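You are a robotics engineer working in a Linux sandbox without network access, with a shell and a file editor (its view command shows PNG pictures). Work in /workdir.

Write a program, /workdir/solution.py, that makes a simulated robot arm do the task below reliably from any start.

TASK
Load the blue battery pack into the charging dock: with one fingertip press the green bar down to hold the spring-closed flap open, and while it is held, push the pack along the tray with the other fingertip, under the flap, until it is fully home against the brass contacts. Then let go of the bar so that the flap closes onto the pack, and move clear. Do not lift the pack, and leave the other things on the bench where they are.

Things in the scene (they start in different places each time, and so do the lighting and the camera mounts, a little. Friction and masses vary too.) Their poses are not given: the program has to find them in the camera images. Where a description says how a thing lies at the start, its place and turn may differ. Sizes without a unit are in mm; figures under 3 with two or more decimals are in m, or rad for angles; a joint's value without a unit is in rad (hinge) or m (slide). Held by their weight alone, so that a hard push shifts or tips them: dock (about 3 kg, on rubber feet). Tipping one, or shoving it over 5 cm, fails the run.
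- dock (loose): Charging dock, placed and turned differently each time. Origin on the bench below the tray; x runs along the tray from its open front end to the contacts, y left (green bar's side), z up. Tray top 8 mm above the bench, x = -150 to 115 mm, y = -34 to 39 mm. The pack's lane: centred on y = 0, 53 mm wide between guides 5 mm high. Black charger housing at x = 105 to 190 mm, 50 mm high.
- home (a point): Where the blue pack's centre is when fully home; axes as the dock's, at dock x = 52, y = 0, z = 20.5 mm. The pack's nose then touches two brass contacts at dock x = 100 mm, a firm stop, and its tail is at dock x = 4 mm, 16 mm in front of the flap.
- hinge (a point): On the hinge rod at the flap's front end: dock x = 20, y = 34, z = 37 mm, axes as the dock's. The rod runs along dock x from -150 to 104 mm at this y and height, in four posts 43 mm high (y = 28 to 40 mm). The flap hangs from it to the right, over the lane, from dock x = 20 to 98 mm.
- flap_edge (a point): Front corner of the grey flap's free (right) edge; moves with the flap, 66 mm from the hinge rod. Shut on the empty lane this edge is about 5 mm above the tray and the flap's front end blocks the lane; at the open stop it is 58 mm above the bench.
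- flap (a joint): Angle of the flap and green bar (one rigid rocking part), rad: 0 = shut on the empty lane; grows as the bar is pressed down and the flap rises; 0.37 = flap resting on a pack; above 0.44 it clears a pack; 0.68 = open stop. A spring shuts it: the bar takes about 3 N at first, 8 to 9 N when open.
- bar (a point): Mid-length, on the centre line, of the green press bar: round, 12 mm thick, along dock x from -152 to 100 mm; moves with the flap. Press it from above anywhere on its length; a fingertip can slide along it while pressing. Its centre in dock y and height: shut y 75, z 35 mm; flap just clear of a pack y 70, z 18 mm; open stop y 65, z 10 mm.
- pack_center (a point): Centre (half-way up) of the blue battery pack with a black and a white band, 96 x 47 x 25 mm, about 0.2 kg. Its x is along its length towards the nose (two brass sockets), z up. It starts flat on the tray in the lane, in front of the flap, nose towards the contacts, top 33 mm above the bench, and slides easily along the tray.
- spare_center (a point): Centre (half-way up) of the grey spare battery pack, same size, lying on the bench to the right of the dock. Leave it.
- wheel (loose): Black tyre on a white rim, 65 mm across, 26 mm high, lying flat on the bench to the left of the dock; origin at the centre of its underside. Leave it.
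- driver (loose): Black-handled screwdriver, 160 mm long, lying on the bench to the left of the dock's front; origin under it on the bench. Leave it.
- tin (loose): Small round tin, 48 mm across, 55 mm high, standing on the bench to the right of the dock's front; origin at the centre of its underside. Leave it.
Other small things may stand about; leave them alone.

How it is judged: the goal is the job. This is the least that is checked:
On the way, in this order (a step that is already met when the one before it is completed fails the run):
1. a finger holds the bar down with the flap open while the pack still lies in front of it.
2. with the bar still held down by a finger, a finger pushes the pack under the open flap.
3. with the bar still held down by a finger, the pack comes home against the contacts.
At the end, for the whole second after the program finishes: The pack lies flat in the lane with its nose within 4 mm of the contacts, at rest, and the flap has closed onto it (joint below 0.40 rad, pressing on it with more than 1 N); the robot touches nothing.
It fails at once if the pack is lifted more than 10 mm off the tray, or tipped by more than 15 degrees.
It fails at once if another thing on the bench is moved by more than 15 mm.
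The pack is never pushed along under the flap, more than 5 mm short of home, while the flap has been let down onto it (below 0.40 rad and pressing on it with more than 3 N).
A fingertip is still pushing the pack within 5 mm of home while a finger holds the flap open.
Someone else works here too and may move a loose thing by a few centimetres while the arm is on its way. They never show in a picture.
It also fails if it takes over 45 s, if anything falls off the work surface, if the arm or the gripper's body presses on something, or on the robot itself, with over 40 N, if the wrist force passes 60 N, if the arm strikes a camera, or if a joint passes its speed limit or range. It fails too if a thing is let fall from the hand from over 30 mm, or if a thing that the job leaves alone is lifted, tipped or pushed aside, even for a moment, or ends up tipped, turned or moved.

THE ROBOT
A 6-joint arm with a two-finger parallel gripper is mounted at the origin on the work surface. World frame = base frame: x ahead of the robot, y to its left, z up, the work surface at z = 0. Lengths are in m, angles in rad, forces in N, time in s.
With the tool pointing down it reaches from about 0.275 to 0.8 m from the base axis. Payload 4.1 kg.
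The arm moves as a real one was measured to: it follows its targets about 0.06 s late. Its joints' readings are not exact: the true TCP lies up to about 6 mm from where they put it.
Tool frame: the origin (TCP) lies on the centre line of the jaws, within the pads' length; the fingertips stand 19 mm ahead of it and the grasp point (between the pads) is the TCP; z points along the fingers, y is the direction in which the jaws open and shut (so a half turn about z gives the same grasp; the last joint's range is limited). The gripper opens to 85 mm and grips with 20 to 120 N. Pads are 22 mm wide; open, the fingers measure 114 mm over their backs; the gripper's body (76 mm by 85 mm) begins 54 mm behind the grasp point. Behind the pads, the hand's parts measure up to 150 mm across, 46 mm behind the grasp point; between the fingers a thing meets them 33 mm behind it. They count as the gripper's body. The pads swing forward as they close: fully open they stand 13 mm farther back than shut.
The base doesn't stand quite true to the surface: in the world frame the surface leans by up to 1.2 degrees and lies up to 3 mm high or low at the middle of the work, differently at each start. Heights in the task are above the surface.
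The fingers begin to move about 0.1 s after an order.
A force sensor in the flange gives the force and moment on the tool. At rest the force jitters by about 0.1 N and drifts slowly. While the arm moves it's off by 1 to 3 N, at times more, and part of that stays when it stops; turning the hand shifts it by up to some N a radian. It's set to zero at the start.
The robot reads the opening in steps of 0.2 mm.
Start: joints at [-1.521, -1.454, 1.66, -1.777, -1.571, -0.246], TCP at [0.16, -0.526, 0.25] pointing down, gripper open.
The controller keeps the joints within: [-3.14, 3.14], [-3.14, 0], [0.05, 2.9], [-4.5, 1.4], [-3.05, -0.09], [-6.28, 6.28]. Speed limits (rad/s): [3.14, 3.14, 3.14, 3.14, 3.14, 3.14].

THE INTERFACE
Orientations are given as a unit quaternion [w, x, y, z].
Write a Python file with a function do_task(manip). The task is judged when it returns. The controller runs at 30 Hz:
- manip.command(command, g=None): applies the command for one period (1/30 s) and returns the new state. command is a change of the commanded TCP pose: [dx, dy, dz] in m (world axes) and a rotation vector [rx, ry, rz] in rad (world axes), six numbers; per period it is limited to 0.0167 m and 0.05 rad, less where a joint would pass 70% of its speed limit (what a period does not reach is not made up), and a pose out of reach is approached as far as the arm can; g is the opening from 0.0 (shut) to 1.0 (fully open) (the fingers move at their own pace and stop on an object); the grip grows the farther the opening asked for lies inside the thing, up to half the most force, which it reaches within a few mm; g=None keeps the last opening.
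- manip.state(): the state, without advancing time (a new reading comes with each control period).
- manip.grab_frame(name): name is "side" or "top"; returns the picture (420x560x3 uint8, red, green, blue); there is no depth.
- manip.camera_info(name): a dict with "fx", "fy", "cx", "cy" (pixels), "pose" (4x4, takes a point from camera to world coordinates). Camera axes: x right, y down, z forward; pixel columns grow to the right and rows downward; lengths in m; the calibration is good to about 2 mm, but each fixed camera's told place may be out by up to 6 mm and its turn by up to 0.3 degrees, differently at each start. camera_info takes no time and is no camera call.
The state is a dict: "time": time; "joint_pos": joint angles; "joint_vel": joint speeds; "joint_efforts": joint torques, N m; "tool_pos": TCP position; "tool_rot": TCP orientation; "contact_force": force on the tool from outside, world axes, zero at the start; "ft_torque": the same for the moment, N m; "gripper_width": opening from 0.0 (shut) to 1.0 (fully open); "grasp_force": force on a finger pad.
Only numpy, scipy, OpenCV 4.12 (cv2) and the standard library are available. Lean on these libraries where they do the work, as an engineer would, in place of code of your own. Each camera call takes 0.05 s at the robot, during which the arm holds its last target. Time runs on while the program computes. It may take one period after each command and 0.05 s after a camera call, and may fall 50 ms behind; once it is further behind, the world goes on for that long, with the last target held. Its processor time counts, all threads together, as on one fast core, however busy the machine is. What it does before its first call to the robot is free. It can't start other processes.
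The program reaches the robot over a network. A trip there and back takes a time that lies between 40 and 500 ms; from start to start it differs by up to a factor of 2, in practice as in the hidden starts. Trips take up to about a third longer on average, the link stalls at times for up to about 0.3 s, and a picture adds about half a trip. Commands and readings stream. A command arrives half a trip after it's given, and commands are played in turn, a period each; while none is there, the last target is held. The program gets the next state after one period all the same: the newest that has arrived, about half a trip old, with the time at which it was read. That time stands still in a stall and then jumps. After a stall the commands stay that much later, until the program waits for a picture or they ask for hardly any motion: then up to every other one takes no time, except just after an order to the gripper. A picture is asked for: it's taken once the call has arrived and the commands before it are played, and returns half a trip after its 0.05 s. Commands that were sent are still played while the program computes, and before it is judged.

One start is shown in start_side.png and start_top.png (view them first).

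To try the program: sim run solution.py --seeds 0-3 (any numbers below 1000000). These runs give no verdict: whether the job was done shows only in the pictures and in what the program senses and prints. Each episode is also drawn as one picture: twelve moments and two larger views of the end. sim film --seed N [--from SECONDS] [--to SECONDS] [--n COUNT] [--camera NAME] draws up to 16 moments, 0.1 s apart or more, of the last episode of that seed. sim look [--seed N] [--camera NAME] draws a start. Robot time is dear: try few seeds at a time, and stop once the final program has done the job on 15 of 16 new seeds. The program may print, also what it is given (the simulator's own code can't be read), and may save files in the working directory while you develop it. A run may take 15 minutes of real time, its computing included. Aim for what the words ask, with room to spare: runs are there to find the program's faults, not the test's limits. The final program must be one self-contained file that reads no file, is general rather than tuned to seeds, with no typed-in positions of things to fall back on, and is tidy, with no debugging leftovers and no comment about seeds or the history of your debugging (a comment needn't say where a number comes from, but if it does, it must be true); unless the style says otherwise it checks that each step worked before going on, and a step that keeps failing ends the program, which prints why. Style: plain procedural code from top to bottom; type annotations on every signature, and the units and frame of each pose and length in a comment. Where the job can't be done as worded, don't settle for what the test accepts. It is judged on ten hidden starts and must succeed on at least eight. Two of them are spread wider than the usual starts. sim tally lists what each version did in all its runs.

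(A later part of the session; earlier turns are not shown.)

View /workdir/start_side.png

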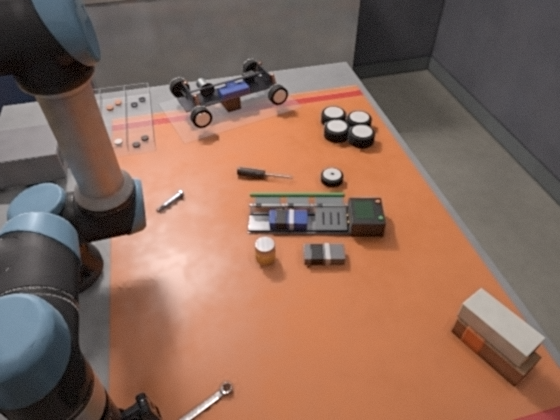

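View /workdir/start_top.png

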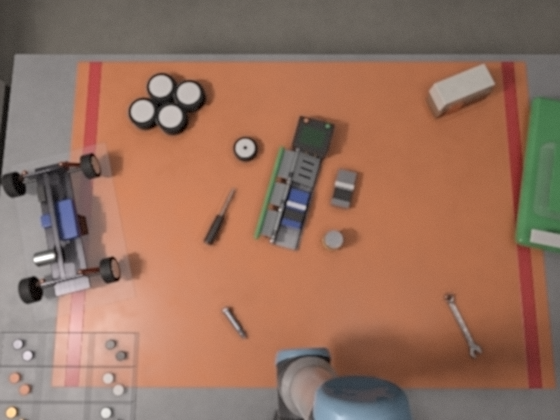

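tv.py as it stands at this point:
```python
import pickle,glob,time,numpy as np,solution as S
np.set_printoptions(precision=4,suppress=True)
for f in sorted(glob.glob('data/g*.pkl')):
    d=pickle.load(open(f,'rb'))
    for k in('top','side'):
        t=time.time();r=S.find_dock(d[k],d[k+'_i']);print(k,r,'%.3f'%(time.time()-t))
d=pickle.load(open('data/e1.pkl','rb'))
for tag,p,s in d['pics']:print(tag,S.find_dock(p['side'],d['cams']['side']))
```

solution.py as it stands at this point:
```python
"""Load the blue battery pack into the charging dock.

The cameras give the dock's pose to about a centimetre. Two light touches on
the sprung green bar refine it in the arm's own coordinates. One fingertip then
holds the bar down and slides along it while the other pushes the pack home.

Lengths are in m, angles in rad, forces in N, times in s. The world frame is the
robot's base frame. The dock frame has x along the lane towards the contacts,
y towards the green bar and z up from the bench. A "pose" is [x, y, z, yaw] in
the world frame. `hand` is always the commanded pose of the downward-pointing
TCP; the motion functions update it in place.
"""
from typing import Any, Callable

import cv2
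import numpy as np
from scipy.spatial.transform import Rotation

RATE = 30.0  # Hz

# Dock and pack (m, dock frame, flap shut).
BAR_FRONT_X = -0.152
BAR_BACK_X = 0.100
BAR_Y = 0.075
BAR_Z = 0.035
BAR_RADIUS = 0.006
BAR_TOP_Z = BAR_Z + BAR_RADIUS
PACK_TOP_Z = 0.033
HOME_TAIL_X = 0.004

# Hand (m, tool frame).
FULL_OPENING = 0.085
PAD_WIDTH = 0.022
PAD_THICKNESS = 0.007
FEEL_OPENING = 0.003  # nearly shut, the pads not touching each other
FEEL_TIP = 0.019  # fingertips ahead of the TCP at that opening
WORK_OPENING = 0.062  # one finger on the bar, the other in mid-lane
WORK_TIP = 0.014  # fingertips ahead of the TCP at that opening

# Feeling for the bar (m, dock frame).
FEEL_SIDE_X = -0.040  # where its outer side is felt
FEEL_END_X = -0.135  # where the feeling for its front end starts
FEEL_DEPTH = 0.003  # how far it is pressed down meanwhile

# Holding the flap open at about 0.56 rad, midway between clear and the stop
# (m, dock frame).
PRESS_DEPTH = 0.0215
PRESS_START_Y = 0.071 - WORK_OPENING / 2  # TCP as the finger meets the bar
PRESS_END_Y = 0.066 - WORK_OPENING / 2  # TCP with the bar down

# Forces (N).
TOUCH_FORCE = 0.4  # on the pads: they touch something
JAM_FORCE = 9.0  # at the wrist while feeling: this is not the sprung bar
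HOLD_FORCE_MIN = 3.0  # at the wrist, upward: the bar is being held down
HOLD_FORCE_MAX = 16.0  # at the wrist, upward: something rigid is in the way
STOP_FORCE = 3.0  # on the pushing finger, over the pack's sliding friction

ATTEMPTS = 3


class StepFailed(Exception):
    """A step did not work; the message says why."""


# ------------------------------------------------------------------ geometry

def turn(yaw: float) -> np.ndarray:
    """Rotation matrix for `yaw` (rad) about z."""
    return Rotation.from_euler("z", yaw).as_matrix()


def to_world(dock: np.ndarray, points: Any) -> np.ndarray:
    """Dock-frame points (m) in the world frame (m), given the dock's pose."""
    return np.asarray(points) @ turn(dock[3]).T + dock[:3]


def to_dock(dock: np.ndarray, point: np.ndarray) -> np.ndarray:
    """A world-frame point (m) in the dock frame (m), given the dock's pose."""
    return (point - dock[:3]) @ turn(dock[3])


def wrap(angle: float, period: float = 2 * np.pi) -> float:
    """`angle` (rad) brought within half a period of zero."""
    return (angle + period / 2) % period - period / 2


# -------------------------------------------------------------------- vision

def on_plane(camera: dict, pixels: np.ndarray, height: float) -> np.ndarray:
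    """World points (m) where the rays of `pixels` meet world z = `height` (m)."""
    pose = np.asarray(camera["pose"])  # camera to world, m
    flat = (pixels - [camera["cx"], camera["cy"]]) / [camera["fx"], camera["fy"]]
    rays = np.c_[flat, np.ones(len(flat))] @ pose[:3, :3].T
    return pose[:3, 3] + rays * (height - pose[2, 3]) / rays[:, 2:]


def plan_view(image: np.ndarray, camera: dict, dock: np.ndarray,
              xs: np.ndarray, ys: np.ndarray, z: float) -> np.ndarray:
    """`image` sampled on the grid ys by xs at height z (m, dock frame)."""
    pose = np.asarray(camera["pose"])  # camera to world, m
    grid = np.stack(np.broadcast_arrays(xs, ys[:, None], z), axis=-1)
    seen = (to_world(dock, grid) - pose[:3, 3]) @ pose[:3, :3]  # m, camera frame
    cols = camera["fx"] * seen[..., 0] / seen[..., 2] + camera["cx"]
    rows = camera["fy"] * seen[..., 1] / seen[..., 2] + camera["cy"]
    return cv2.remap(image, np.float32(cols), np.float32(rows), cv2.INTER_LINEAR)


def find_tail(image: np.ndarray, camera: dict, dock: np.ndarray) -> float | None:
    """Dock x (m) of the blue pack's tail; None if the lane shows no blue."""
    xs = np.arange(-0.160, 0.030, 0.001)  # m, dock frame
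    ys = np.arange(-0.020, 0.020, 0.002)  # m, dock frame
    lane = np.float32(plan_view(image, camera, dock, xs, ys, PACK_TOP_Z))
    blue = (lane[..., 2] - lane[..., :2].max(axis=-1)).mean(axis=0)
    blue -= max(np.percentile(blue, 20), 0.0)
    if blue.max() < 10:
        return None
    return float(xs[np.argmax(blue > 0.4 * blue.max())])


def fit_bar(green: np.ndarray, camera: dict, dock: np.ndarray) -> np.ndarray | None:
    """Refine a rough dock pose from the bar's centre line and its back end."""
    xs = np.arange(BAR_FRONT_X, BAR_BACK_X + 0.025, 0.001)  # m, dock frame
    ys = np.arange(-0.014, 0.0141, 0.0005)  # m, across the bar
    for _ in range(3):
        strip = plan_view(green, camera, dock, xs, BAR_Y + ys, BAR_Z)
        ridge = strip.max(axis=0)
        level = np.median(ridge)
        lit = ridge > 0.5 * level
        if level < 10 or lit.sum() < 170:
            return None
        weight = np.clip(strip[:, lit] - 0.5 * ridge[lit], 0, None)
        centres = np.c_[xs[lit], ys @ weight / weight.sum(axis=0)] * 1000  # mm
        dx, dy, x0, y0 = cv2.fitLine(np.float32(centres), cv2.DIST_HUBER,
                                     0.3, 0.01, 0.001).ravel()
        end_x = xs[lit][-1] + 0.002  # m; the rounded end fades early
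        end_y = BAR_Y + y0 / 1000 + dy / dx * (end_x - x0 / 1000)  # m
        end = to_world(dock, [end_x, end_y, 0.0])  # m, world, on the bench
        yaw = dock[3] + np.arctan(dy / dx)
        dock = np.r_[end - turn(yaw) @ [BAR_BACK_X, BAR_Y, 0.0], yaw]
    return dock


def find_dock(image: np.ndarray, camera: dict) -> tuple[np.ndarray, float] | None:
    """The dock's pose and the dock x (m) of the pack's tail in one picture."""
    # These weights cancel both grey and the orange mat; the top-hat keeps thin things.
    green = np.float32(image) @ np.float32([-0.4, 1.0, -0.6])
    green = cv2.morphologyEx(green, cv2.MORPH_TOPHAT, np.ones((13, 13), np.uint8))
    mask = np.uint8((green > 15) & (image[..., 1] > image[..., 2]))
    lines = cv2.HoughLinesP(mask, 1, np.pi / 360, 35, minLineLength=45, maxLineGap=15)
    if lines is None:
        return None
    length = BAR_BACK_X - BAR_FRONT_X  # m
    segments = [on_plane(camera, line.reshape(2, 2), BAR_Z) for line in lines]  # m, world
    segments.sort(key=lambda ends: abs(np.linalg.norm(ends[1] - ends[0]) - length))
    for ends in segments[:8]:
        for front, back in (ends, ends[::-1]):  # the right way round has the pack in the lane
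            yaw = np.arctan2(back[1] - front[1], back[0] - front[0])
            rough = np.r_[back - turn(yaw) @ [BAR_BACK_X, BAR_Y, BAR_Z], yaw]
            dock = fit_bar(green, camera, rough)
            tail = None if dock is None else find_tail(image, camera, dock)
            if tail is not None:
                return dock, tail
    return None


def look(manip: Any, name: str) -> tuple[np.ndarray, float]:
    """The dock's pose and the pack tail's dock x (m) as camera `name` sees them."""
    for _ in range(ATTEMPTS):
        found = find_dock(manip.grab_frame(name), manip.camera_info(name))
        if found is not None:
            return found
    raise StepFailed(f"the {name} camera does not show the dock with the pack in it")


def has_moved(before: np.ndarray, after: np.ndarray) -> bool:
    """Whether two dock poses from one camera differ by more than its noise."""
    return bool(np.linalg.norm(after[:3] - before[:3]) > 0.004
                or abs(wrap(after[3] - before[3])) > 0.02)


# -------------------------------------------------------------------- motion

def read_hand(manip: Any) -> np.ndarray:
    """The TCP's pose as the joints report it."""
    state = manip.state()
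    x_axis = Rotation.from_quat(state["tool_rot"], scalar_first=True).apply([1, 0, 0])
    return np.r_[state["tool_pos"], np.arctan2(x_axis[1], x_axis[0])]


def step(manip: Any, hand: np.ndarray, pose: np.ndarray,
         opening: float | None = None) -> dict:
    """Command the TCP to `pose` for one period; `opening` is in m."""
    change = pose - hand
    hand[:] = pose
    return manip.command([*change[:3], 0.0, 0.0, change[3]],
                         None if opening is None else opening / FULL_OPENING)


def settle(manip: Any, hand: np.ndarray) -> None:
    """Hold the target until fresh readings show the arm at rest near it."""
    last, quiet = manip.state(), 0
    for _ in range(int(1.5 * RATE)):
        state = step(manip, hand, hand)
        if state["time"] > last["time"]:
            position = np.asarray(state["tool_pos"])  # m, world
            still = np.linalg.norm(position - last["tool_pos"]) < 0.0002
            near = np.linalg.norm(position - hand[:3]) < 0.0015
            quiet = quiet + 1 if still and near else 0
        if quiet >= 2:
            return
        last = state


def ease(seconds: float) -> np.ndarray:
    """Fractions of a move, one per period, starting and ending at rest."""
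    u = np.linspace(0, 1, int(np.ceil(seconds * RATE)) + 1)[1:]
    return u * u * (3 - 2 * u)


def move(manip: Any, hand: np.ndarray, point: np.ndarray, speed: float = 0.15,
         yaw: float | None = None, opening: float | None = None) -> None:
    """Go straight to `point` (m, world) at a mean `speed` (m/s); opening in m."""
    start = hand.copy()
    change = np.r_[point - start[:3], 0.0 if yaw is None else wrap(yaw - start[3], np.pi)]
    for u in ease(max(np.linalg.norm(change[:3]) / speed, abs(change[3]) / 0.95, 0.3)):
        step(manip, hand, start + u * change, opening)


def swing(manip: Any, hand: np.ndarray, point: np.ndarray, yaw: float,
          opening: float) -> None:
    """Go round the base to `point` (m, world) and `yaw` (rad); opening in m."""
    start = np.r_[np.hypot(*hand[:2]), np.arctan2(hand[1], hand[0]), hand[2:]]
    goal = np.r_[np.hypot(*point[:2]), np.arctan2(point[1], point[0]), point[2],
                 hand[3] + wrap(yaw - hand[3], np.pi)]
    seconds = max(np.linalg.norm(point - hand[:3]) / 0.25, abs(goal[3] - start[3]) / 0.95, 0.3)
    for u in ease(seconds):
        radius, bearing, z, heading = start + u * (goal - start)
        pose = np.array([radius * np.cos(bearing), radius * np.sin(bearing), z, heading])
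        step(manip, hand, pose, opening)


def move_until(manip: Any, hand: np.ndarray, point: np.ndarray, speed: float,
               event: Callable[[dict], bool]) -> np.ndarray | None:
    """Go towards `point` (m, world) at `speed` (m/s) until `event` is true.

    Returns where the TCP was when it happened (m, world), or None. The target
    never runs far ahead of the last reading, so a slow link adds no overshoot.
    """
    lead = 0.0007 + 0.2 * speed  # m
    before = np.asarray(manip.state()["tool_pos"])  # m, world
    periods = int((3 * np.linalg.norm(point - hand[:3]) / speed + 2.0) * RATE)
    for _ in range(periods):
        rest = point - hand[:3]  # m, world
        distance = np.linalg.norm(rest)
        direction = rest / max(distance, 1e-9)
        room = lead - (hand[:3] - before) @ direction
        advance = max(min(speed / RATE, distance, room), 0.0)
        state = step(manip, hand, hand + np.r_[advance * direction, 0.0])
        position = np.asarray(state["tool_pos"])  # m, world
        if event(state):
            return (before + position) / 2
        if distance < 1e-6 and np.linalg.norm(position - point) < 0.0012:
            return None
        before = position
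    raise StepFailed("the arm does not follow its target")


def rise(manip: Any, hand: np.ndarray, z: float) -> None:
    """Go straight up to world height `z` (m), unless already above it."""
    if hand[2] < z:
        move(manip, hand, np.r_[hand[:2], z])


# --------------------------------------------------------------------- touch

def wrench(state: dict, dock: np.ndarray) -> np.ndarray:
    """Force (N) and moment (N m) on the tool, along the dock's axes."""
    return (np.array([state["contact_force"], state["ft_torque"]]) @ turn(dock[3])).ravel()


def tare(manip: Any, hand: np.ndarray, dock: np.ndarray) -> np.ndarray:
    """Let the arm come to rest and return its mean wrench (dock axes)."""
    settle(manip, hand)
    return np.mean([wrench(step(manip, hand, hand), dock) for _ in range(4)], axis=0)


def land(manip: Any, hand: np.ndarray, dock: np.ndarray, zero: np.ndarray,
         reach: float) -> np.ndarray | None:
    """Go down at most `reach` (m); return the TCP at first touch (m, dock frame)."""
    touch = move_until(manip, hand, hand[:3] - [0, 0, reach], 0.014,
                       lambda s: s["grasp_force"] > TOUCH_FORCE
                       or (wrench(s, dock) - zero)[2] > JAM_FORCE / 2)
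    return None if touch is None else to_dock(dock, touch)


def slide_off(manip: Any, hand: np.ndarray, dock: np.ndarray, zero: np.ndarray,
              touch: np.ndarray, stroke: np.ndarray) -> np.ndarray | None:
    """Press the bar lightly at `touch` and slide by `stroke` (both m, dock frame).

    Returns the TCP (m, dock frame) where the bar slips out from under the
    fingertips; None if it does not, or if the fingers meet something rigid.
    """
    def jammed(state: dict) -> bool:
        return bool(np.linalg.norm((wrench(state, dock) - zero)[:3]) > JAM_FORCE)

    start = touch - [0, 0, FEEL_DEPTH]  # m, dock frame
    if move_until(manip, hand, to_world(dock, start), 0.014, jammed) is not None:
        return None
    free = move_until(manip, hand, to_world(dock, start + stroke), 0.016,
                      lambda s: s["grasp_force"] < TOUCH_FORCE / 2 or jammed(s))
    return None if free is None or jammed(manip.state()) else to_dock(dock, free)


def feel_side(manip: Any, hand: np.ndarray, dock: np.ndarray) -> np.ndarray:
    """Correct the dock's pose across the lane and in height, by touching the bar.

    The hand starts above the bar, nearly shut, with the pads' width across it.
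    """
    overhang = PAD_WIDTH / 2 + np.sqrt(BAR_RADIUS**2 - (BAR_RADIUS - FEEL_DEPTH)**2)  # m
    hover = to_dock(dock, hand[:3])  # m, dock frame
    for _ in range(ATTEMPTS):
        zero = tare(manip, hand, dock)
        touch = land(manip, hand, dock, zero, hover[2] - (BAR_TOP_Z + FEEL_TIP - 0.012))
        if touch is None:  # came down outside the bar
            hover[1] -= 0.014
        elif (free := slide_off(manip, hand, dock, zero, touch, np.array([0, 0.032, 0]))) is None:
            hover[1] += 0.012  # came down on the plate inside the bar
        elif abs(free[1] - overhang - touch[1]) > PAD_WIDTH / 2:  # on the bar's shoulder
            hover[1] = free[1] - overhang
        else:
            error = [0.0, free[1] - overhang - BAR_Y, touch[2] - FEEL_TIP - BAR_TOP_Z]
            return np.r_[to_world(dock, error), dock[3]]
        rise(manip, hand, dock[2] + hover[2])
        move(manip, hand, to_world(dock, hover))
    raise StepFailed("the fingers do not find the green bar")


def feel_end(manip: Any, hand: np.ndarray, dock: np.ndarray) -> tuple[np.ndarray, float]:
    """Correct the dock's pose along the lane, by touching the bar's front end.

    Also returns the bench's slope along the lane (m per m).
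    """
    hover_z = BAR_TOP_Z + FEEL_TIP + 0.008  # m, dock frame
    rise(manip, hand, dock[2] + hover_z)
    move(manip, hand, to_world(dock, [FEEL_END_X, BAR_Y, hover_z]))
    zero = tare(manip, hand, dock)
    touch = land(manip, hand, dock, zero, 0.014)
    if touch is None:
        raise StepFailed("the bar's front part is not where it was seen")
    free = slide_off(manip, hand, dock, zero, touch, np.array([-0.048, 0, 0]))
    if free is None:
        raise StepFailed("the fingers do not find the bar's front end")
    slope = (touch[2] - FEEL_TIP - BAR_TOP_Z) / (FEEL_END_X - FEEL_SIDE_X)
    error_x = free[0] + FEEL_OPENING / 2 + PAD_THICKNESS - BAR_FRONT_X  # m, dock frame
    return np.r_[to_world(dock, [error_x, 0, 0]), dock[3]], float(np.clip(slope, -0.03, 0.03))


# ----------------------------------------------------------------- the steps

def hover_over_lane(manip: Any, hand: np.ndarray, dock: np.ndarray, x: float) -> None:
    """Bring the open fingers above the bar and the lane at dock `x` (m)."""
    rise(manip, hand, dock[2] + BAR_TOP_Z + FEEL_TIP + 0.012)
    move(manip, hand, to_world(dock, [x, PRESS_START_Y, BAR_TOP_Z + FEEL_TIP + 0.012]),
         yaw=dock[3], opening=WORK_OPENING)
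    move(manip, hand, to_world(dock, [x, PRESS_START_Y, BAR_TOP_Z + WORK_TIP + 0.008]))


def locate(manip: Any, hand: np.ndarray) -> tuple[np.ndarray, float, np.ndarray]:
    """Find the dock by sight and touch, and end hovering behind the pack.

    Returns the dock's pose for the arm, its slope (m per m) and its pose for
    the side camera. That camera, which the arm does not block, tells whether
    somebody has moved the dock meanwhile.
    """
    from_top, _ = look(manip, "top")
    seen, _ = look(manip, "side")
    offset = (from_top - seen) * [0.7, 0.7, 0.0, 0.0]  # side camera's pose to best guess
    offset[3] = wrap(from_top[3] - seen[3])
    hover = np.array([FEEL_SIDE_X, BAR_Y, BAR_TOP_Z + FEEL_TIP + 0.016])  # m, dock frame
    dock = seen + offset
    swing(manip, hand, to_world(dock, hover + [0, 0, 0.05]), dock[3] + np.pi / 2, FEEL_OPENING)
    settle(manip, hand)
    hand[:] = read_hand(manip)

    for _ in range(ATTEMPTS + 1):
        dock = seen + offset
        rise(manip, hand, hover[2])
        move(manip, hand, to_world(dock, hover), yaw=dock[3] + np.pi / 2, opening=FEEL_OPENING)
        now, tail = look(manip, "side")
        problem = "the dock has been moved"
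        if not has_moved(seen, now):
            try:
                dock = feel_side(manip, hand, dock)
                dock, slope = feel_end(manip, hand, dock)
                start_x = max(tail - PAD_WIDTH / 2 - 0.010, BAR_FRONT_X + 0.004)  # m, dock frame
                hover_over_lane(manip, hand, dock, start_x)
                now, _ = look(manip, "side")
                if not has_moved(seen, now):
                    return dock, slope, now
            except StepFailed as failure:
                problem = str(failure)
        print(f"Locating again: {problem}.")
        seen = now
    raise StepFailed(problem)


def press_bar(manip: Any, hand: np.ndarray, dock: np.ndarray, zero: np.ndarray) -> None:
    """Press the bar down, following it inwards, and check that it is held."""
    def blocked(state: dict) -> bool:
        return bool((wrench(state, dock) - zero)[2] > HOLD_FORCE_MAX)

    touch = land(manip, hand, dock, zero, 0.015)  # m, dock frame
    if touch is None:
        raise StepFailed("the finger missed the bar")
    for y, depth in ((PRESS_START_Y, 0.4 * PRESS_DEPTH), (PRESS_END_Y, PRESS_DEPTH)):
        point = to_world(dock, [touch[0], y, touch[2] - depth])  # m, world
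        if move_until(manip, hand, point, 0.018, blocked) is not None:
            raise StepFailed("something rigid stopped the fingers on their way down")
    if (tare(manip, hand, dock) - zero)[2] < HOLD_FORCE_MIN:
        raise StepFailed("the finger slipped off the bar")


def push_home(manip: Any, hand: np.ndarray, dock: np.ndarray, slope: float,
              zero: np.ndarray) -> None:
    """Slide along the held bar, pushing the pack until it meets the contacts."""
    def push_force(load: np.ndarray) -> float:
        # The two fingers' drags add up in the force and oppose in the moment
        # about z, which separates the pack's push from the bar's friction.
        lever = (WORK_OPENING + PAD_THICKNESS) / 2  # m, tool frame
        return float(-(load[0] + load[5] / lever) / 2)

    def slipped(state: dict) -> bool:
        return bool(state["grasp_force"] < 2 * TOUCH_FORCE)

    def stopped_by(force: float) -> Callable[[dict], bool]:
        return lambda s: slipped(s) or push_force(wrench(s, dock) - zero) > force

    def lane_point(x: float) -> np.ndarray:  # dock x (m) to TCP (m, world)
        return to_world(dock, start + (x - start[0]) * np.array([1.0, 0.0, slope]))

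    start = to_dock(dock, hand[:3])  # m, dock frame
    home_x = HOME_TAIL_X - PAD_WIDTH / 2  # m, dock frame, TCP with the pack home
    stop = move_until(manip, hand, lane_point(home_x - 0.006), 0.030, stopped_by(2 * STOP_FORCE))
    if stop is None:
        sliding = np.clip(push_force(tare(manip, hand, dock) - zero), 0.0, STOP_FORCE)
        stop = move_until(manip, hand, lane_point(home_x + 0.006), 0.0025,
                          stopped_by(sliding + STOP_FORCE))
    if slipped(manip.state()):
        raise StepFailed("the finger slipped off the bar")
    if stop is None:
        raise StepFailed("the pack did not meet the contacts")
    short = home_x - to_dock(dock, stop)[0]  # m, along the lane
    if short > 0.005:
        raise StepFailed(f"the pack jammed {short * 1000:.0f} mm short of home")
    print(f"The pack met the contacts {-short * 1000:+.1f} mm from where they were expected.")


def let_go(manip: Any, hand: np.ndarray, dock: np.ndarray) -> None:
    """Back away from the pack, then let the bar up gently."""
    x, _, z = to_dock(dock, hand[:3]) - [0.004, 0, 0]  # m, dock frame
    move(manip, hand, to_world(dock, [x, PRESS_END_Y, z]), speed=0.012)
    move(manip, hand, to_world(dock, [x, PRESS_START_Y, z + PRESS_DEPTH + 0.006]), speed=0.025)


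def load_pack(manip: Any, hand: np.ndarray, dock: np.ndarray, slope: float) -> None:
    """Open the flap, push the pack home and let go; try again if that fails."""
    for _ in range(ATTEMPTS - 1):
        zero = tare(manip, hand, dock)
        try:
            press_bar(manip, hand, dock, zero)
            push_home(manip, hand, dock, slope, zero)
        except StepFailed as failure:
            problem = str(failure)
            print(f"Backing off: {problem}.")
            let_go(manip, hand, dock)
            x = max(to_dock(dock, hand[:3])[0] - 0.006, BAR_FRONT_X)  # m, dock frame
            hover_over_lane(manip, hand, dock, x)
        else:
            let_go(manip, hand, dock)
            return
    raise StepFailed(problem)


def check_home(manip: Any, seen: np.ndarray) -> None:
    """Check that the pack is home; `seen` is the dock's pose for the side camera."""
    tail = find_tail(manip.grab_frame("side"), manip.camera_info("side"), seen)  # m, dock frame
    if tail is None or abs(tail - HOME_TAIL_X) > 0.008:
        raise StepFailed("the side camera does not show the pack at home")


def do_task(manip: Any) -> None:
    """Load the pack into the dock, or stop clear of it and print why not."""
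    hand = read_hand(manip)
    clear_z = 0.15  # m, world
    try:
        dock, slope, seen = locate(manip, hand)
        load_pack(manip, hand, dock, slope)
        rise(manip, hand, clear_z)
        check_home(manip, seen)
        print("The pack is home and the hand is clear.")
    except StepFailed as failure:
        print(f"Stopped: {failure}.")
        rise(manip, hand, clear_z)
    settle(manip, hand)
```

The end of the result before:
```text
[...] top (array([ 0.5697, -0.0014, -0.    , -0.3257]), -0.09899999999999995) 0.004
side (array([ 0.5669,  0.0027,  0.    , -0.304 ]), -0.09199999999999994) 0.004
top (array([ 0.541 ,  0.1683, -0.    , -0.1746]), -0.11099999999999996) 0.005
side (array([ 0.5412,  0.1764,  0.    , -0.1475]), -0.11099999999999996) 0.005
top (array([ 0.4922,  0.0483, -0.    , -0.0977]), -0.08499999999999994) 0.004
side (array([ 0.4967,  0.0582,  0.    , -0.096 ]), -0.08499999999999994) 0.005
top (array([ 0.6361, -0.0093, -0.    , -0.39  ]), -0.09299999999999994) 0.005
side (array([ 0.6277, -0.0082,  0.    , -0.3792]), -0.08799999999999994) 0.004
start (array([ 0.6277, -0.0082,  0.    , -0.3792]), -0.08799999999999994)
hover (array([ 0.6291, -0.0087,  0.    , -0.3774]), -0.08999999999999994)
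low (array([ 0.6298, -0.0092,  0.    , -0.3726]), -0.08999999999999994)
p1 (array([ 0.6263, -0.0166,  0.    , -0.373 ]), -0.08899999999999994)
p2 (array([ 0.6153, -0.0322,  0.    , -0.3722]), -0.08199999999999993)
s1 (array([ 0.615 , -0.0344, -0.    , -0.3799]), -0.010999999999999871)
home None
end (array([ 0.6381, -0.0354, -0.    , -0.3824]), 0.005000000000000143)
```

```bash
cd /workdir; cat > wrap.txt <<'E'

import pickle, zlib
_do=do_task
class _M:
    def __init__(s,m): s.m=m;s.log=[];s.pics=[];s.tag='';s.ret=[]
    def state(s): return s.m.state()
    def camera_info(s,n): return s.m.camera_info(n)
    def grab_frame(s,n):
        f=s.m.grab_frame(n);s.pics.append((n,f,s.m.state()['time']));return f
    def command(s,c,g=None):
        r=s.m.command(c,g);s.log.append((s.tag,np.array(c),r));return r
def _w(name):
    f=globals()[name]
    def g(m,*a,**k):
        old=m.tag;m.tag=name
        try: r=f(m,*a,**k)
        finally: m.tag=old
        m.ret.append((name,r))
        print('%5.1f'%m.state()['time'],name,r if not isinstance(r,tuple) else [np.round(x,4) for x in r])
        if name in('press_bar','push_home') and SNAP: m.grab_frame('side')
        return r
    globals()[name]=g
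SNAP=False
for _n in 'look land slide_off feel_side feel_end press_bar push_home let_go'.split(): _w(_n)
def do_task(m):
    np.set_printoptions(precision=4,suppress=True)
    M=_M(m)
    try:_do(M)
    finally:
        M.grab_frame('side')
        n='data/r%08x.pkl'%zlib.crc32(M.pics[0][1].tobytes());print(n)
        pickle.dump(dict(log=M.log,pics=M.pics,ret=M.ret,cams={k:m.camera_info(k) for k in('top','side')}),open(n,'wb'))
E
cat solution.py wrap.txt > dev.py; sim run dev.py --seeds 0-2
```

```text
seed 0: ran (25.65 s)
  peaks (forces smoothed over 0.04 s; joint_speed as a share of its limit): {'wrist_N': 15.16, 'joint_speed': 0.47}
  printed:
      0.1 look [array([ 0.6361, -0.0093, -0.    , -0.39  ]), np.float64(-0.093)]
      0.2 look [array([ 0.6277, -0.0082,  0.    , -0.3792]), np.float64(-0.088)]
      3.9 look [array([ 0.629 , -0.0088,  0.    , -0.3793]), np.float64(-0.089)]
      5.3 land [-0.0399  0.0749  0.0621]
      6.5 slide_off [-0.0398  0.0902  0.0593]
      6.5 feel_side [ 0.6332 -0.0099  0.0021 -0.39  ]
      8.6 land [-0.1349  0.0749  0.0588]
     10.7 slide_off [-0.1637  0.0748  0.056 ]
     10.7 feel_end [array([ 0.6302, -0.0087,  0.0021, -0.39  ]), np.float64(0.0123)]
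     13.1 look [array([ 0.6292, -0.0089,  0.    , -0.3759]), np.float64(-0.09)]
     14.1 land [-0.1099  0.0399  0.0533]
     15.6 press_bar None
    The pack met the contacts -0.4 mm from where they were expected.
     21.8 push_home None
     23.2 let_go None
    The pack is home and the hand is clear.
    data/re8a0caa9.pkl
seed 1: ran (25.58 s)
  peaks (forces smoothed over 0.04 s; joint_speed as a share of its limit): {'wrist_N': 15.87, 'joint_speed': 0.44}
  printed:
      0.1 look [array([ 0.588 ,  0.0623, -0.    ,  0.3578]), np.float64(-0.101)]
      0.2 look [array([ 0.5939,  0.0464, -0.    ,  0.3553]), np.float64(-0.108)]
      3.9 look [array([ 0.5934,  0.0463, -0.    ,  0.3558]), np.float64(-0.109)]
      5.6 land [-0.04    0.0749  0.0582]
      6.7 slide_off [-0.0399  0.0876  0.0554]
      6.7 feel_side [ 0.5911  0.0541 -0.0018  0.3578]
      8.7 land [-0.135   0.0749  0.06  ]
     10.1 slide_off [-0.1541  0.0747  0.0572]
     10.1 feel_end [array([ 0.597 ,  0.0564, -0.0018,  0.3578]), np.float64(-0.0004)]
     12.6 look [array([0.5935, 0.0462, 0.    , 0.3536]), np.float64(-0.106)]
     13.5 land [-0.13    0.0399  0.0541]
     15.1 press_bar None
    The pack met the contacts -0.5 mm from where they were expected.
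     21.8 push_home None
     23.3 let_go None
    Stopped: the side camera does not show the pack at home.
    data/r4a4fc379.pkl
seed 2: ran (26.1 s)
  peaks (forces smoothed over 0.04 s; joint_speed as a share of its limit): {'wrist_N': 15.28, 'joint_speed': 0.41}
  printed:
      0.1 look [array([ 0.5697, -0.0014, -0.    , -0.3257]), np.float64(-0.099)]
      0.2 look [array([ 0.5669,  0.0027,  0.    , -0.304 ]), np.float64(-0.092)]
      3.9 look [array([ 0.5668,  0.003 ,  0.    , -0.3056]), np.float64(-0.091)]
      5.4 land [-0.0399  0.0749  0.0595]
      6.4 slide_off [-0.0397  0.0872  0.0567]
      6.4 feel_side [ 0.5676 -0.004  -0.0005 -0.3257]
      8.5 land [-0.1349  0.0749  0.0581]
     10.8 slide_off [-0.1674  0.0748  0.0552]
     10.8 feel_end [array([ 0.5611, -0.0018, -0.0005, -0.3257]), np.float64(0.0203)]
     13.2 look [array([ 0.5671,  0.0027,  0.    , -0.3006]), np.float64(-0.093)]
     14.3 land [-0.1119  0.0399  0.0526]
     15.9 press_bar None
    The pack met the contacts -1.0 mm from where they were expected.
     22.3 push_home None
     23.8 let_go None
    The pack is home and the hand is clear.
    data/r91b91023.pkl
seed 0 drawn, picture: /workdir/pics/film_12_0.png
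seed 1 drawn, picture: /workdir/pics/film_12_1.png
seed 2 drawn, picture: /workdir/pics/film_12_2.png
3 run
```

```bash
cd /workdir; cat > ins.py <<'E'
import pickle,sys,numpy as np,cv2,solution as S
np.set_printoptions(precision=1,suppress=True,linewidth=220)
rows=[]
for f in sys.argv[1:]:
    d=pickle.load(open(f,'rb'));cam=d['cams']['side']
    seen=[r for n,r in d['ret'] if n=='look'][-1][0]
    dock=[r for n,r in d['ret'] if n=='feel_end'][-1][0]
    sp=[p for p in d['pics'] if p[0]=='side']
    xs=np.arange(-.17,.2,.0007);ys=np.arange(.1,-.08,-.0007)
    ims=[]
    for p in(sp[-3] ,sp[-1]):
        im=S.plan_view(p[1],cam,seen,xs,ys,.033).copy()
        for x in(.004,.1,):cv2.line(im,(int((x+.17)/.0007),0),(int((x+.17)/.0007),300),(255,255,0),1)
        ims.append(im)
    print(f,'tail',S.find_tail(sp[-1][1],cam,seen), 'end',S.find_dock(sp[-1][1],cam))
    L=d['log'];i0=[i for i,l in enumerate(L) if l[0]=='land'][-1];z=S.wrench(L[i0-1][2],dock)
    W=np.array([S.wrench(l[2],dock)-z for l in L[i0:]]);g=np.array([l[2]['grasp_force'] for l in L[i0:]])
    pl=np.full((len(ys),800,3),255,'u1')
    for v in range(-15,16,5):cv2.line(pl,(0,128-v*8),(800,128-v*8),(200,200,200))
    for y,c in((W[:,0],(255,0,0)),(W[:,1],(0,160,0)),(W[:,2],(0,0,255)),(-(W[:,0]+W[:,5]/.0345)/2,(0,0,0)),(g,(255,0,255))):
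        cv2.polylines(pl,[np.c_[np.arange(len(y))*2.3,128-y*8].astype('i4')],False,c)
    rows.append(np.hstack(ims+[pl]))
cv2.imwrite('z1.png',np.vstack(rows)[...,::-1])
E
python3 ins.py data/re8a0caa9.pkl data/r4a4fc379.pkl data/r91b91023.pkl
```

View /workdir/z1.png

```text
data/re8a0caa9.pkl tail 0.0020000000000001406 end (array([ 0.6, -0. ,  0. , -0.4]), 0.005000000000000143)
data/r4a4fc379.pkl tail -0.0059999999999998666 end (array([0.6, 0. , 0. , 0.4]), -0.0009999999999998621)
data/r91b91023.pkl tail 0.004000000000000142 end (array([ 0.6, -0. , -0. , -0.3]), 0.007000000000000145)
```

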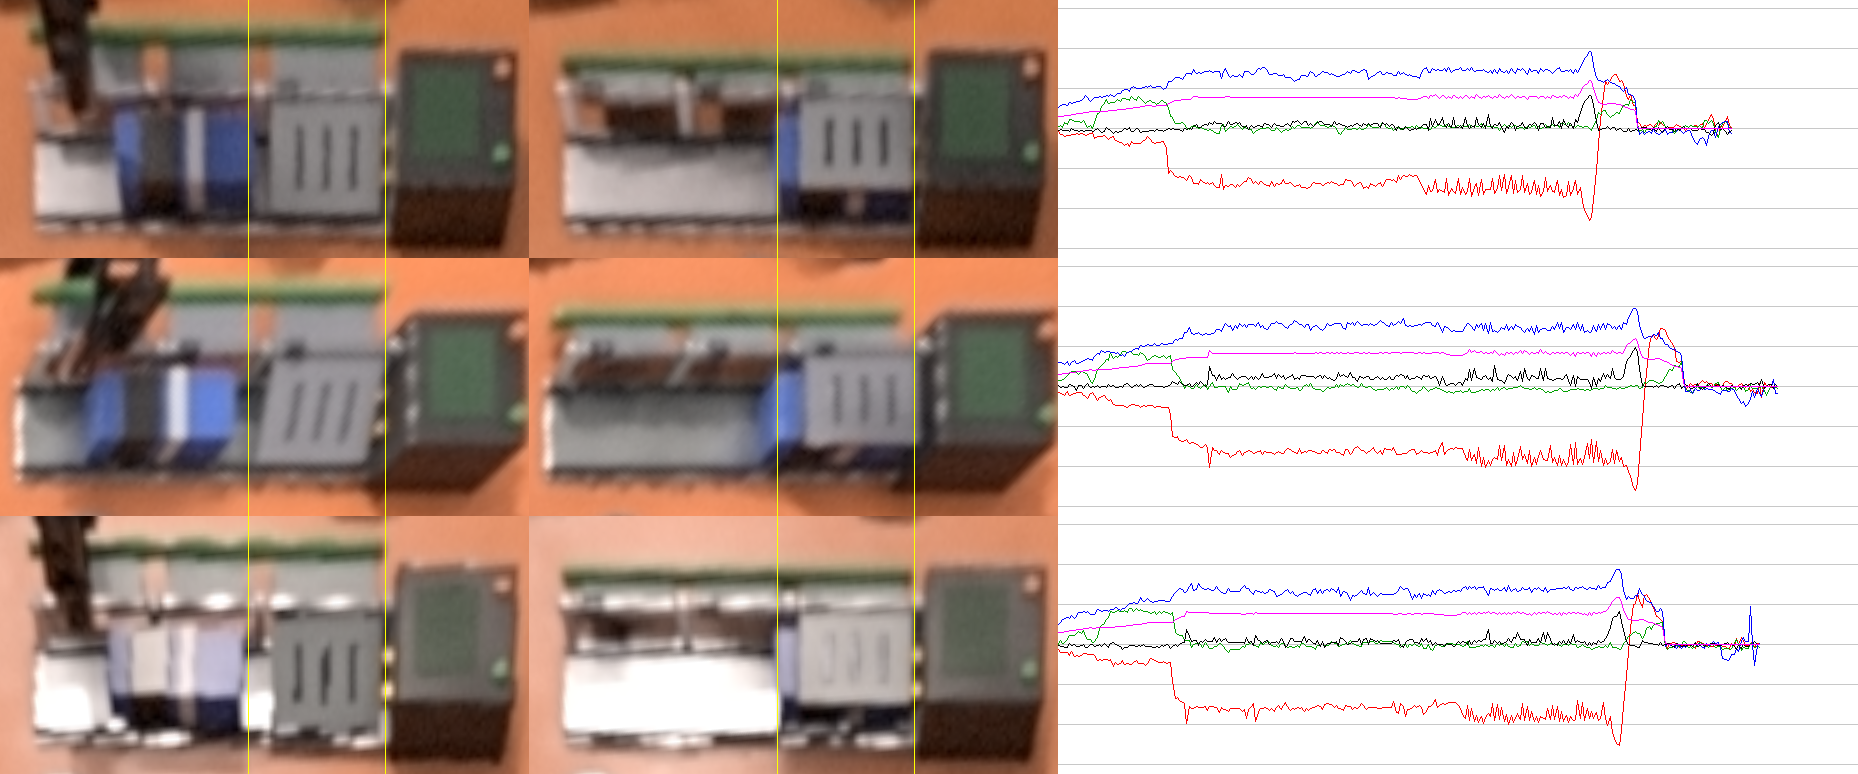

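```bash
cd /workdir; python3 - <<'E'
s=open('solution.py').read()
def rep(a,b):
    global s
    assert s.count(a)==1,a
    s=s.replace(a,b)
rep("WORK_TIP = 0.014","WORK_TIP = 0.013")
rep("""    ys = np.arange(-0.020, 0.020, 0.002)  # m, dock frame
""","""    # The top's left part only, which the side camera does not confuse with the tail's face.
    ys = np.arange(0.008, 0.020, 0.001)  # m, dock frame
""")
rep("level = np.median(ridge)","level = np.percentile(ridge, 65)")
rep("lit.sum() < 170","lit.sum() < 130")
rep("35, minLineLength=45","25, minLineLength=30")
a=s.index("def press_bar");b=s.index("def check_home")
s=s[:a]+'''def press_bar(manip: Any, hand: np.ndarray, dock: np.ndarray, slope: float,
              zero: np.ndarray) -> None:
    """Press the bar down, following it inwards, and check that it is held."""
    def blocked(state: dict) -> bool:
        return bool((wrench(state, dock) - zero)[2] > HOLD_FORCE_MAX)

    x = to_dock(dock, hand[:3])[0]  # m, dock frame
    for y, depth in ((PRESS_START_Y, 0.4 * PRESS_DEPTH), (PRESS_END_Y, PRESS_DEPTH)):
        if move_until(manip, hand, on_bar(dock, slope, x, y, depth), 0.016, blocked) is not None:
            raise StepFailed("something rigid stopped the fingers on their way down")
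    if (rest_wrench(manip, hand, dock) - zero)[2] < HOLD_FORCE_MIN:
        raise StepFailed("the finger is not holding the bar")


def push_force(load: np.ndarray) -> float:
    """The pack's resistance (N), from the wrench on the tool (dock axes).

    The two fingers' drags add up in the force and oppose each other in the
    moment about z, which separates the pack's push from the bar's friction.
    """
    lever = (WORK_OPENING + PAD_THICKNESS) / 2  # m, tool frame
    return float(-(load[0] + load[5] / lever) / 2)


def push_home(manip: Any, hand: np.ndarray, dock: np.ndarray, slope: float,
              zero: np.ndarray) -> None:
    """Slide along the held bar, pushing the pack until it meets the contacts."""
    def push_to(x: float, speed: float, limit: float) -> bool:
        """Push to dock `x` (m) at `speed` (m/s); true if over `limit` (N) stops it."""
        def slipped(state: dict) -> bool:
            return bool(state["grasp_force"] < 2 * TOUCH_FORCE)

        goal = on_bar(dock, slope, x, PRESS_END_Y, PRESS_DEPTH)  # m, world
        for _ in range(2 * ATTEMPTS):
            stop = move_until(manip, hand, goal, speed,
                              lambda s: slipped(s) or push_force(wrench(s, dock) - zero) > limit)
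            if slipped(manip.state()):
                raise StepFailed("the finger slipped off the bar")
            if stop is None:
                return False
            if push_force(rest_wrench(manip, hand, dock) - zero) > 0.7 * limit:
                return True  # a jolt would have died away by now
        raise StepFailed("the pack keeps catching")

    home_x = HOME_TAIL_X - PAD_WIDTH / 2  # m, dock frame, TCP with the pack home
    if not (push_to(home_x - 0.005, 0.030, JAM_PUSH) or push_to(home_x + 0.006, 0.0025, STOP_PUSH)):
        raise StepFailed("the pack did not meet the contacts")
    short = home_x - to_dock(dock, read_hand(manip)[:3])[0]  # m, along the lane
    if short > 0.004:
        raise StepFailed(f"the pack jammed {short * 1000:.0f} mm short of home")
    print(f"The pack met the contacts {-short * 1000:+.1f} mm from where they were expected.")


def let_go(manip: Any, hand: np.ndarray, dock: np.ndarray, slope: float) -> None:
    """Back away from the pack, then let the bar up gently."""
    move(manip, hand, hand[:3] - turn(dock[3]) @ [0.004, 0, 0], speed=0.012)
    x = to_dock(dock, hand[:3])[0]  # m, dock frame
    move(manip, hand, on_bar(dock, slope, x, PRESS_START_Y, -0.006), speed=0.022)


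def load_pack(manip: Any, hand: np.ndarray, dock: np.ndarray, slope: float) -> None:
    """Open the flap, push the pack home and let go; try once more if that fails."""
    for _ in range(2):
        zero = rest_wrench(manip, hand, dock)
        try:
            press_bar(manip, hand, dock, slope, zero)
            push_home(manip, hand, dock, slope, zero)
        except StepFailed as failure:
            problem = str(failure)
            print(f"Backing off: {problem}.")
            let_go(manip, hand, dock, slope)
            x = max(to_dock(dock, hand[:3])[0] - 0.006, BAR_FRONT_X)  # m, dock frame
            hover_over_lane(manip, hand, dock, slope, x)
        else:
            let_go(manip, hand, dock, slope)
            return
    raise StepFailed(problem)


'''+s[b:]
a=s.index("def hover_over_lane");b=s.index("def locate")
s=s[:a]+'''def on_bar(dock: np.ndarray, slope: float, x: float, y: float, depth: float) -> np.ndarray:
    """The TCP (m, world) at dock x, y (m) with the open tips `depth` (m) below the shut bar's top."""
    return to_world(dock, [x, y, BAR_TOP_Z + WORK_TIP + slope * (x - FEEL_SIDE_X) - depth])


def hover_over_lane(manip: Any, hand: np.ndarray, dock: np.ndarray, slope: float,
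                    x: float) -> None:
    """Bring the open fingers above the bar and the lane at dock `x` (m)."""
    high = on_bar(dock, slope, x, PRESS_START_Y, -0.020)  # m, world
    rise(manip, hand, high[2])
    move(manip, hand, high, yaw=dock[3], opening=WORK_OPENING)
    move(manip, hand, on_bar(dock, slope, x, PRESS_START_Y, -0.006))


'''+s[b:]
rep("hover_over_lane(manip, hand, dock, start_x)","hover_over_lane(manip, hand, dock, slope, start_x)")
s=s.replace("tare(","rest_wrench(")
rep("STOP_FORCE = 3.0  # on the pushing finger, over the pack's sliding friction",
"JAM_PUSH = 6.0  # on the pushing finger: the pack has jammed on its way\nSTOP_PUSH = 3.8  # on the pushing finger: the pack is against the contacts")
open('solution.py','w').write(s)
E
python3 tv.py | cut -c1-90; sed -i "s/i0=\[i for i,l in enumerate(L) if l\[0\]=='land'\]\[-1\]/i0=[i for i,l in enumerate(L) if l[0]=='press_bar'][0]/" ins.py
cat solution.py wrap.txt | sed 's/^SNAP=False/SNAP=True/' > dev.py; sim run dev.py --seeds 3-6
```

```text
top (array([ 0.588 ,  0.0623, -0.    ,  0.3578]), -0.10199999999999995) 0.012
side (array([0.5931, 0.046 , 0.    , 0.3552]), -0.10399999999999995) 0.004
top (array([ 0.5492, -0.0011, -0.    ,  0.0662]), -0.10999999999999996) 0.006
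side (array([ 0.5507, -0.0035,  0.    ,  0.0989]), -0.11099999999999996) 0.004
top (array([ 0.5979,  0.0927, -0.    , -0.2135]), -0.10799999999999996) 0.004
side (array([ 0.5974,  0.1033,  0.    , -0.192 ]), -0.10399999999999995) 0.004
top (array([ 0.5441,  0.0074, -0.    , -0.3413]), -0.09499999999999995) 0.004
side (array([ 0.5453,  0.0085,  0.    , -0.3305]), -0.09099999999999994) 0.004
top (array([ 0.5696, -0.0014, -0.    , -0.3257]), -0.09999999999999995) 0.004
side None 0.015
top (array([ 0.5411,  0.1683, -0.    , -0.1747]), -0.11199999999999996) 0.004
side (array([ 0.5408,  0.1765,  0.    , -0.1475]), -0.10999999999999996) 0.004
top (array([ 0.4926,  0.0483, -0.    , -0.0977]), -0.08499999999999994) 0.004
side (array([ 0.4963,  0.0583, -0.    , -0.0961]), -0.08299999999999993) 0.004
top (array([ 0.6357, -0.0091, -0.    , -0.3903]), -0.09199999999999994) 0.004
side (array([ 0.6278, -0.0082,  0.    , -0.3791]), -0.08699999999999994) 0.004
start (array([ 0.6278, -0.0082,  0.    , -0.3791]), -0.08699999999999994)
hover (array([ 0.6291, -0.0088,  0.    , -0.3773]), -0.08899999999999994)
low (array([ 0.6293, -0.009 ,  0.    , -0.3728]), -0.08899999999999994)
p1 (array([ 0.6263, -0.0166,  0.    , -0.3732]), -0.08999999999999994)
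p2 (array([ 0.6154, -0.0322,  0.    , -0.3717]), -0.08299999999999993)
s1 (array([ 0.6007, -0.0287,  0.    , -0.3806]), 0.0030000000000001414)
home None
end (array([ 0.6376, -0.0352,  0.    , -0.3824]), 0.004000000000000142)
seed 3: ran (25.83 s)
  peaks (forces smoothed over 0.04 s; joint_speed as a share of its limit): {'wrist_N': 17.99, 'joint_speed': 0.43}
  printed:
      0.1 look [array([ 0.5492, -0.0011, -0.    ,  0.0662]), np.float64(-0.11)]
      0.2 look [array([ 0.5507, -0.0035,  0.    ,  0.0989]), np.float64(-0.111)]
      3.6 look [array([ 0.5511, -0.0035,  0.    ,  0.0978]), np.float64(-0.107)]
      5.3 land [-0.04    0.0749  0.0569]
      6.9 slide_off [-0.0399  0.0966  0.0541]
      6.9 feel_side [ 0.5493  0.0035 -0.0031  0.0662]
      9.2 land [-0.135   0.0749  0.0564]
     11.0 slide_off [-0.1597  0.0748  0.0536]
     11.0 feel_end [array([ 0.5501,  0.0036, -0.0031,  0.0662]), np.float64(0.03)]
     13.4 look [array([ 0.5508, -0.0036,  0.    ,  0.1   ]), np.float64(-0.111)]
     15.8 press_bar None
    The pack met the contacts -1.2 mm from where they were expected.
     21.8 push_home None
     23.6 let_go None
    The pack is home and the hand is clear.
    data/r6d43e8c6.pkl
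seed 4: ran (25.5 s)
  peaks (forces smoothed over 0.04 s; joint_speed as a share of its limit): {'wrist_N': 17.0, 'joint_speed': 0.41}
  printed:
      0.1 look [array([ 0.5441,  0.0074, -0.    , -0.3413]), np.float64(-0.095)]
      0.2 look [array([ 0.5453,  0.0085,  0.    , -0.3305]), np.float64(-0.091)]
      3.8 look [array([ 0.545 ,  0.0089,  0.    , -0.3304]), np.float64(-0.091)]
      5.4 land [-0.04    0.0749  0.0616]
      6.9 slide_off [-0.0398  0.094   0.0587]
      6.9 feel_side [ 0.5454  0.0104  0.0016 -0.3413]
      9.0 land [-0.1349  0.0749  0.0591]
     10.6 slide_off [-0.1566  0.0748  0.0562]
     10.6 feel_end [array([ 0.549 ,  0.0091,  0.0016, -0.3413]), np.float64(0.0093)]
     13.0 look [array([ 0.547 ,  0.0082,  0.    , -0.3263]), np.float64(-0.091)]
     15.4 press_bar None
    The pack met the contacts +0.1 mm from where they were expected.
     21.4 push_home None
     23.2 let_go None
    The pack is home and the hand is clear.
    data/r8c1d9e5d.pkl
seed 5: ran (26.0 s)
  peaks (forces smoothed over 0.04 s; joint_speed as a share of its limit): {'wrist_N': 17.06, 'joint_speed': 0.42}
  printed:
      0.1 look [array([ 0.5411,  0.1683, -0.    , -0.1747]), np.float64(-0.112)]
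      0.2 look [array([ 0.5408,  0.1765,  0.    , -0.1475]), np.float64(-0.11)]
      4.3 look [array([ 0.5426,  0.1763,  0.    , -0.1471]), np.float64(-0.111)]
      5.7 land [-0.0399  0.0749  0.0617]
      6.9 slide_off [-0.0397  0.0892  0.0589]
      6.9 feel_side [ 0.5407  0.1688  0.0017 -0.1747]
      8.9 land [-0.1349  0.0749  0.0588]
     10.8 slide_off [-0.1612  0.0749  0.056 ]
     10.8 feel_end [array([ 0.54  ,  0.1689,  0.0017, -0.1747]), np.float64(0.0128)]
     13.2 look [array([ 0.5417,  0.1763,  0.    , -0.1407]), np.float64(-0.108)]
     15.6 press_bar None
    The pack met the contacts -0.6 mm from where they were expected.
     22.0 push_home None
     23.8 let_go None
    The pack is home and the hand is clear.
    data/rbba0c674.pkl
seed 6: ran (25.08 s)
  peaks (forces smoothed over 0.04 s; joint_speed as a share of its limit): {'wrist_N': 22.31, 'joint_speed': 0.41}
  printed:
      0.1 look [array([ 0.4926,  0.0483, -0.    , -0.0977]), np.float64(-0.085)]
      0.2 look [array([ 0.4963,  0.0583, -0.    , -0.0961]), np.float64(-0.083)]
      4.0 look [array([ 0.4949,  0.0576,  0.    , -0.0986]), np.float64(-0.082)]
      5.3 land [-0.0399  0.0749  0.0621]
      6.5 slide_off [-0.0397  0.0907  0.0593]
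      6.5 feel_side [ 0.4936  0.0508  0.0021 -0.0977]
      8.5 land [-0.1349  0.0749  0.0597]
     10.4 slide_off [-0.1603  0.0748  0.0568]
     10.4 feel_end [array([ 0.4939,  0.0507,  0.0021, -0.0977]), np.float64(0.003)]
     12.9 look [array([ 0.4964,  0.0578,  0.    , -0.0976]), np.float64(-0.083)]
     15.2 press_bar None
    The pack met the contacts -0.4 mm from where they were expected.
     21.0 push_home None
     22.9 let_go None
    The pack is home and the hand is clear.
    data/rc7e6ceb3.pkl
seed 3 drawn, picture: /workdir/pics/film_16_3.png
seed 4 drawn, picture: /workdir/pics/film_16_4.png
seed 5 drawn, picture: /workdir/pics/film_16_5.png
seed 6 drawn, picture: /workdir/pics/film_16_6.png
4 run
```

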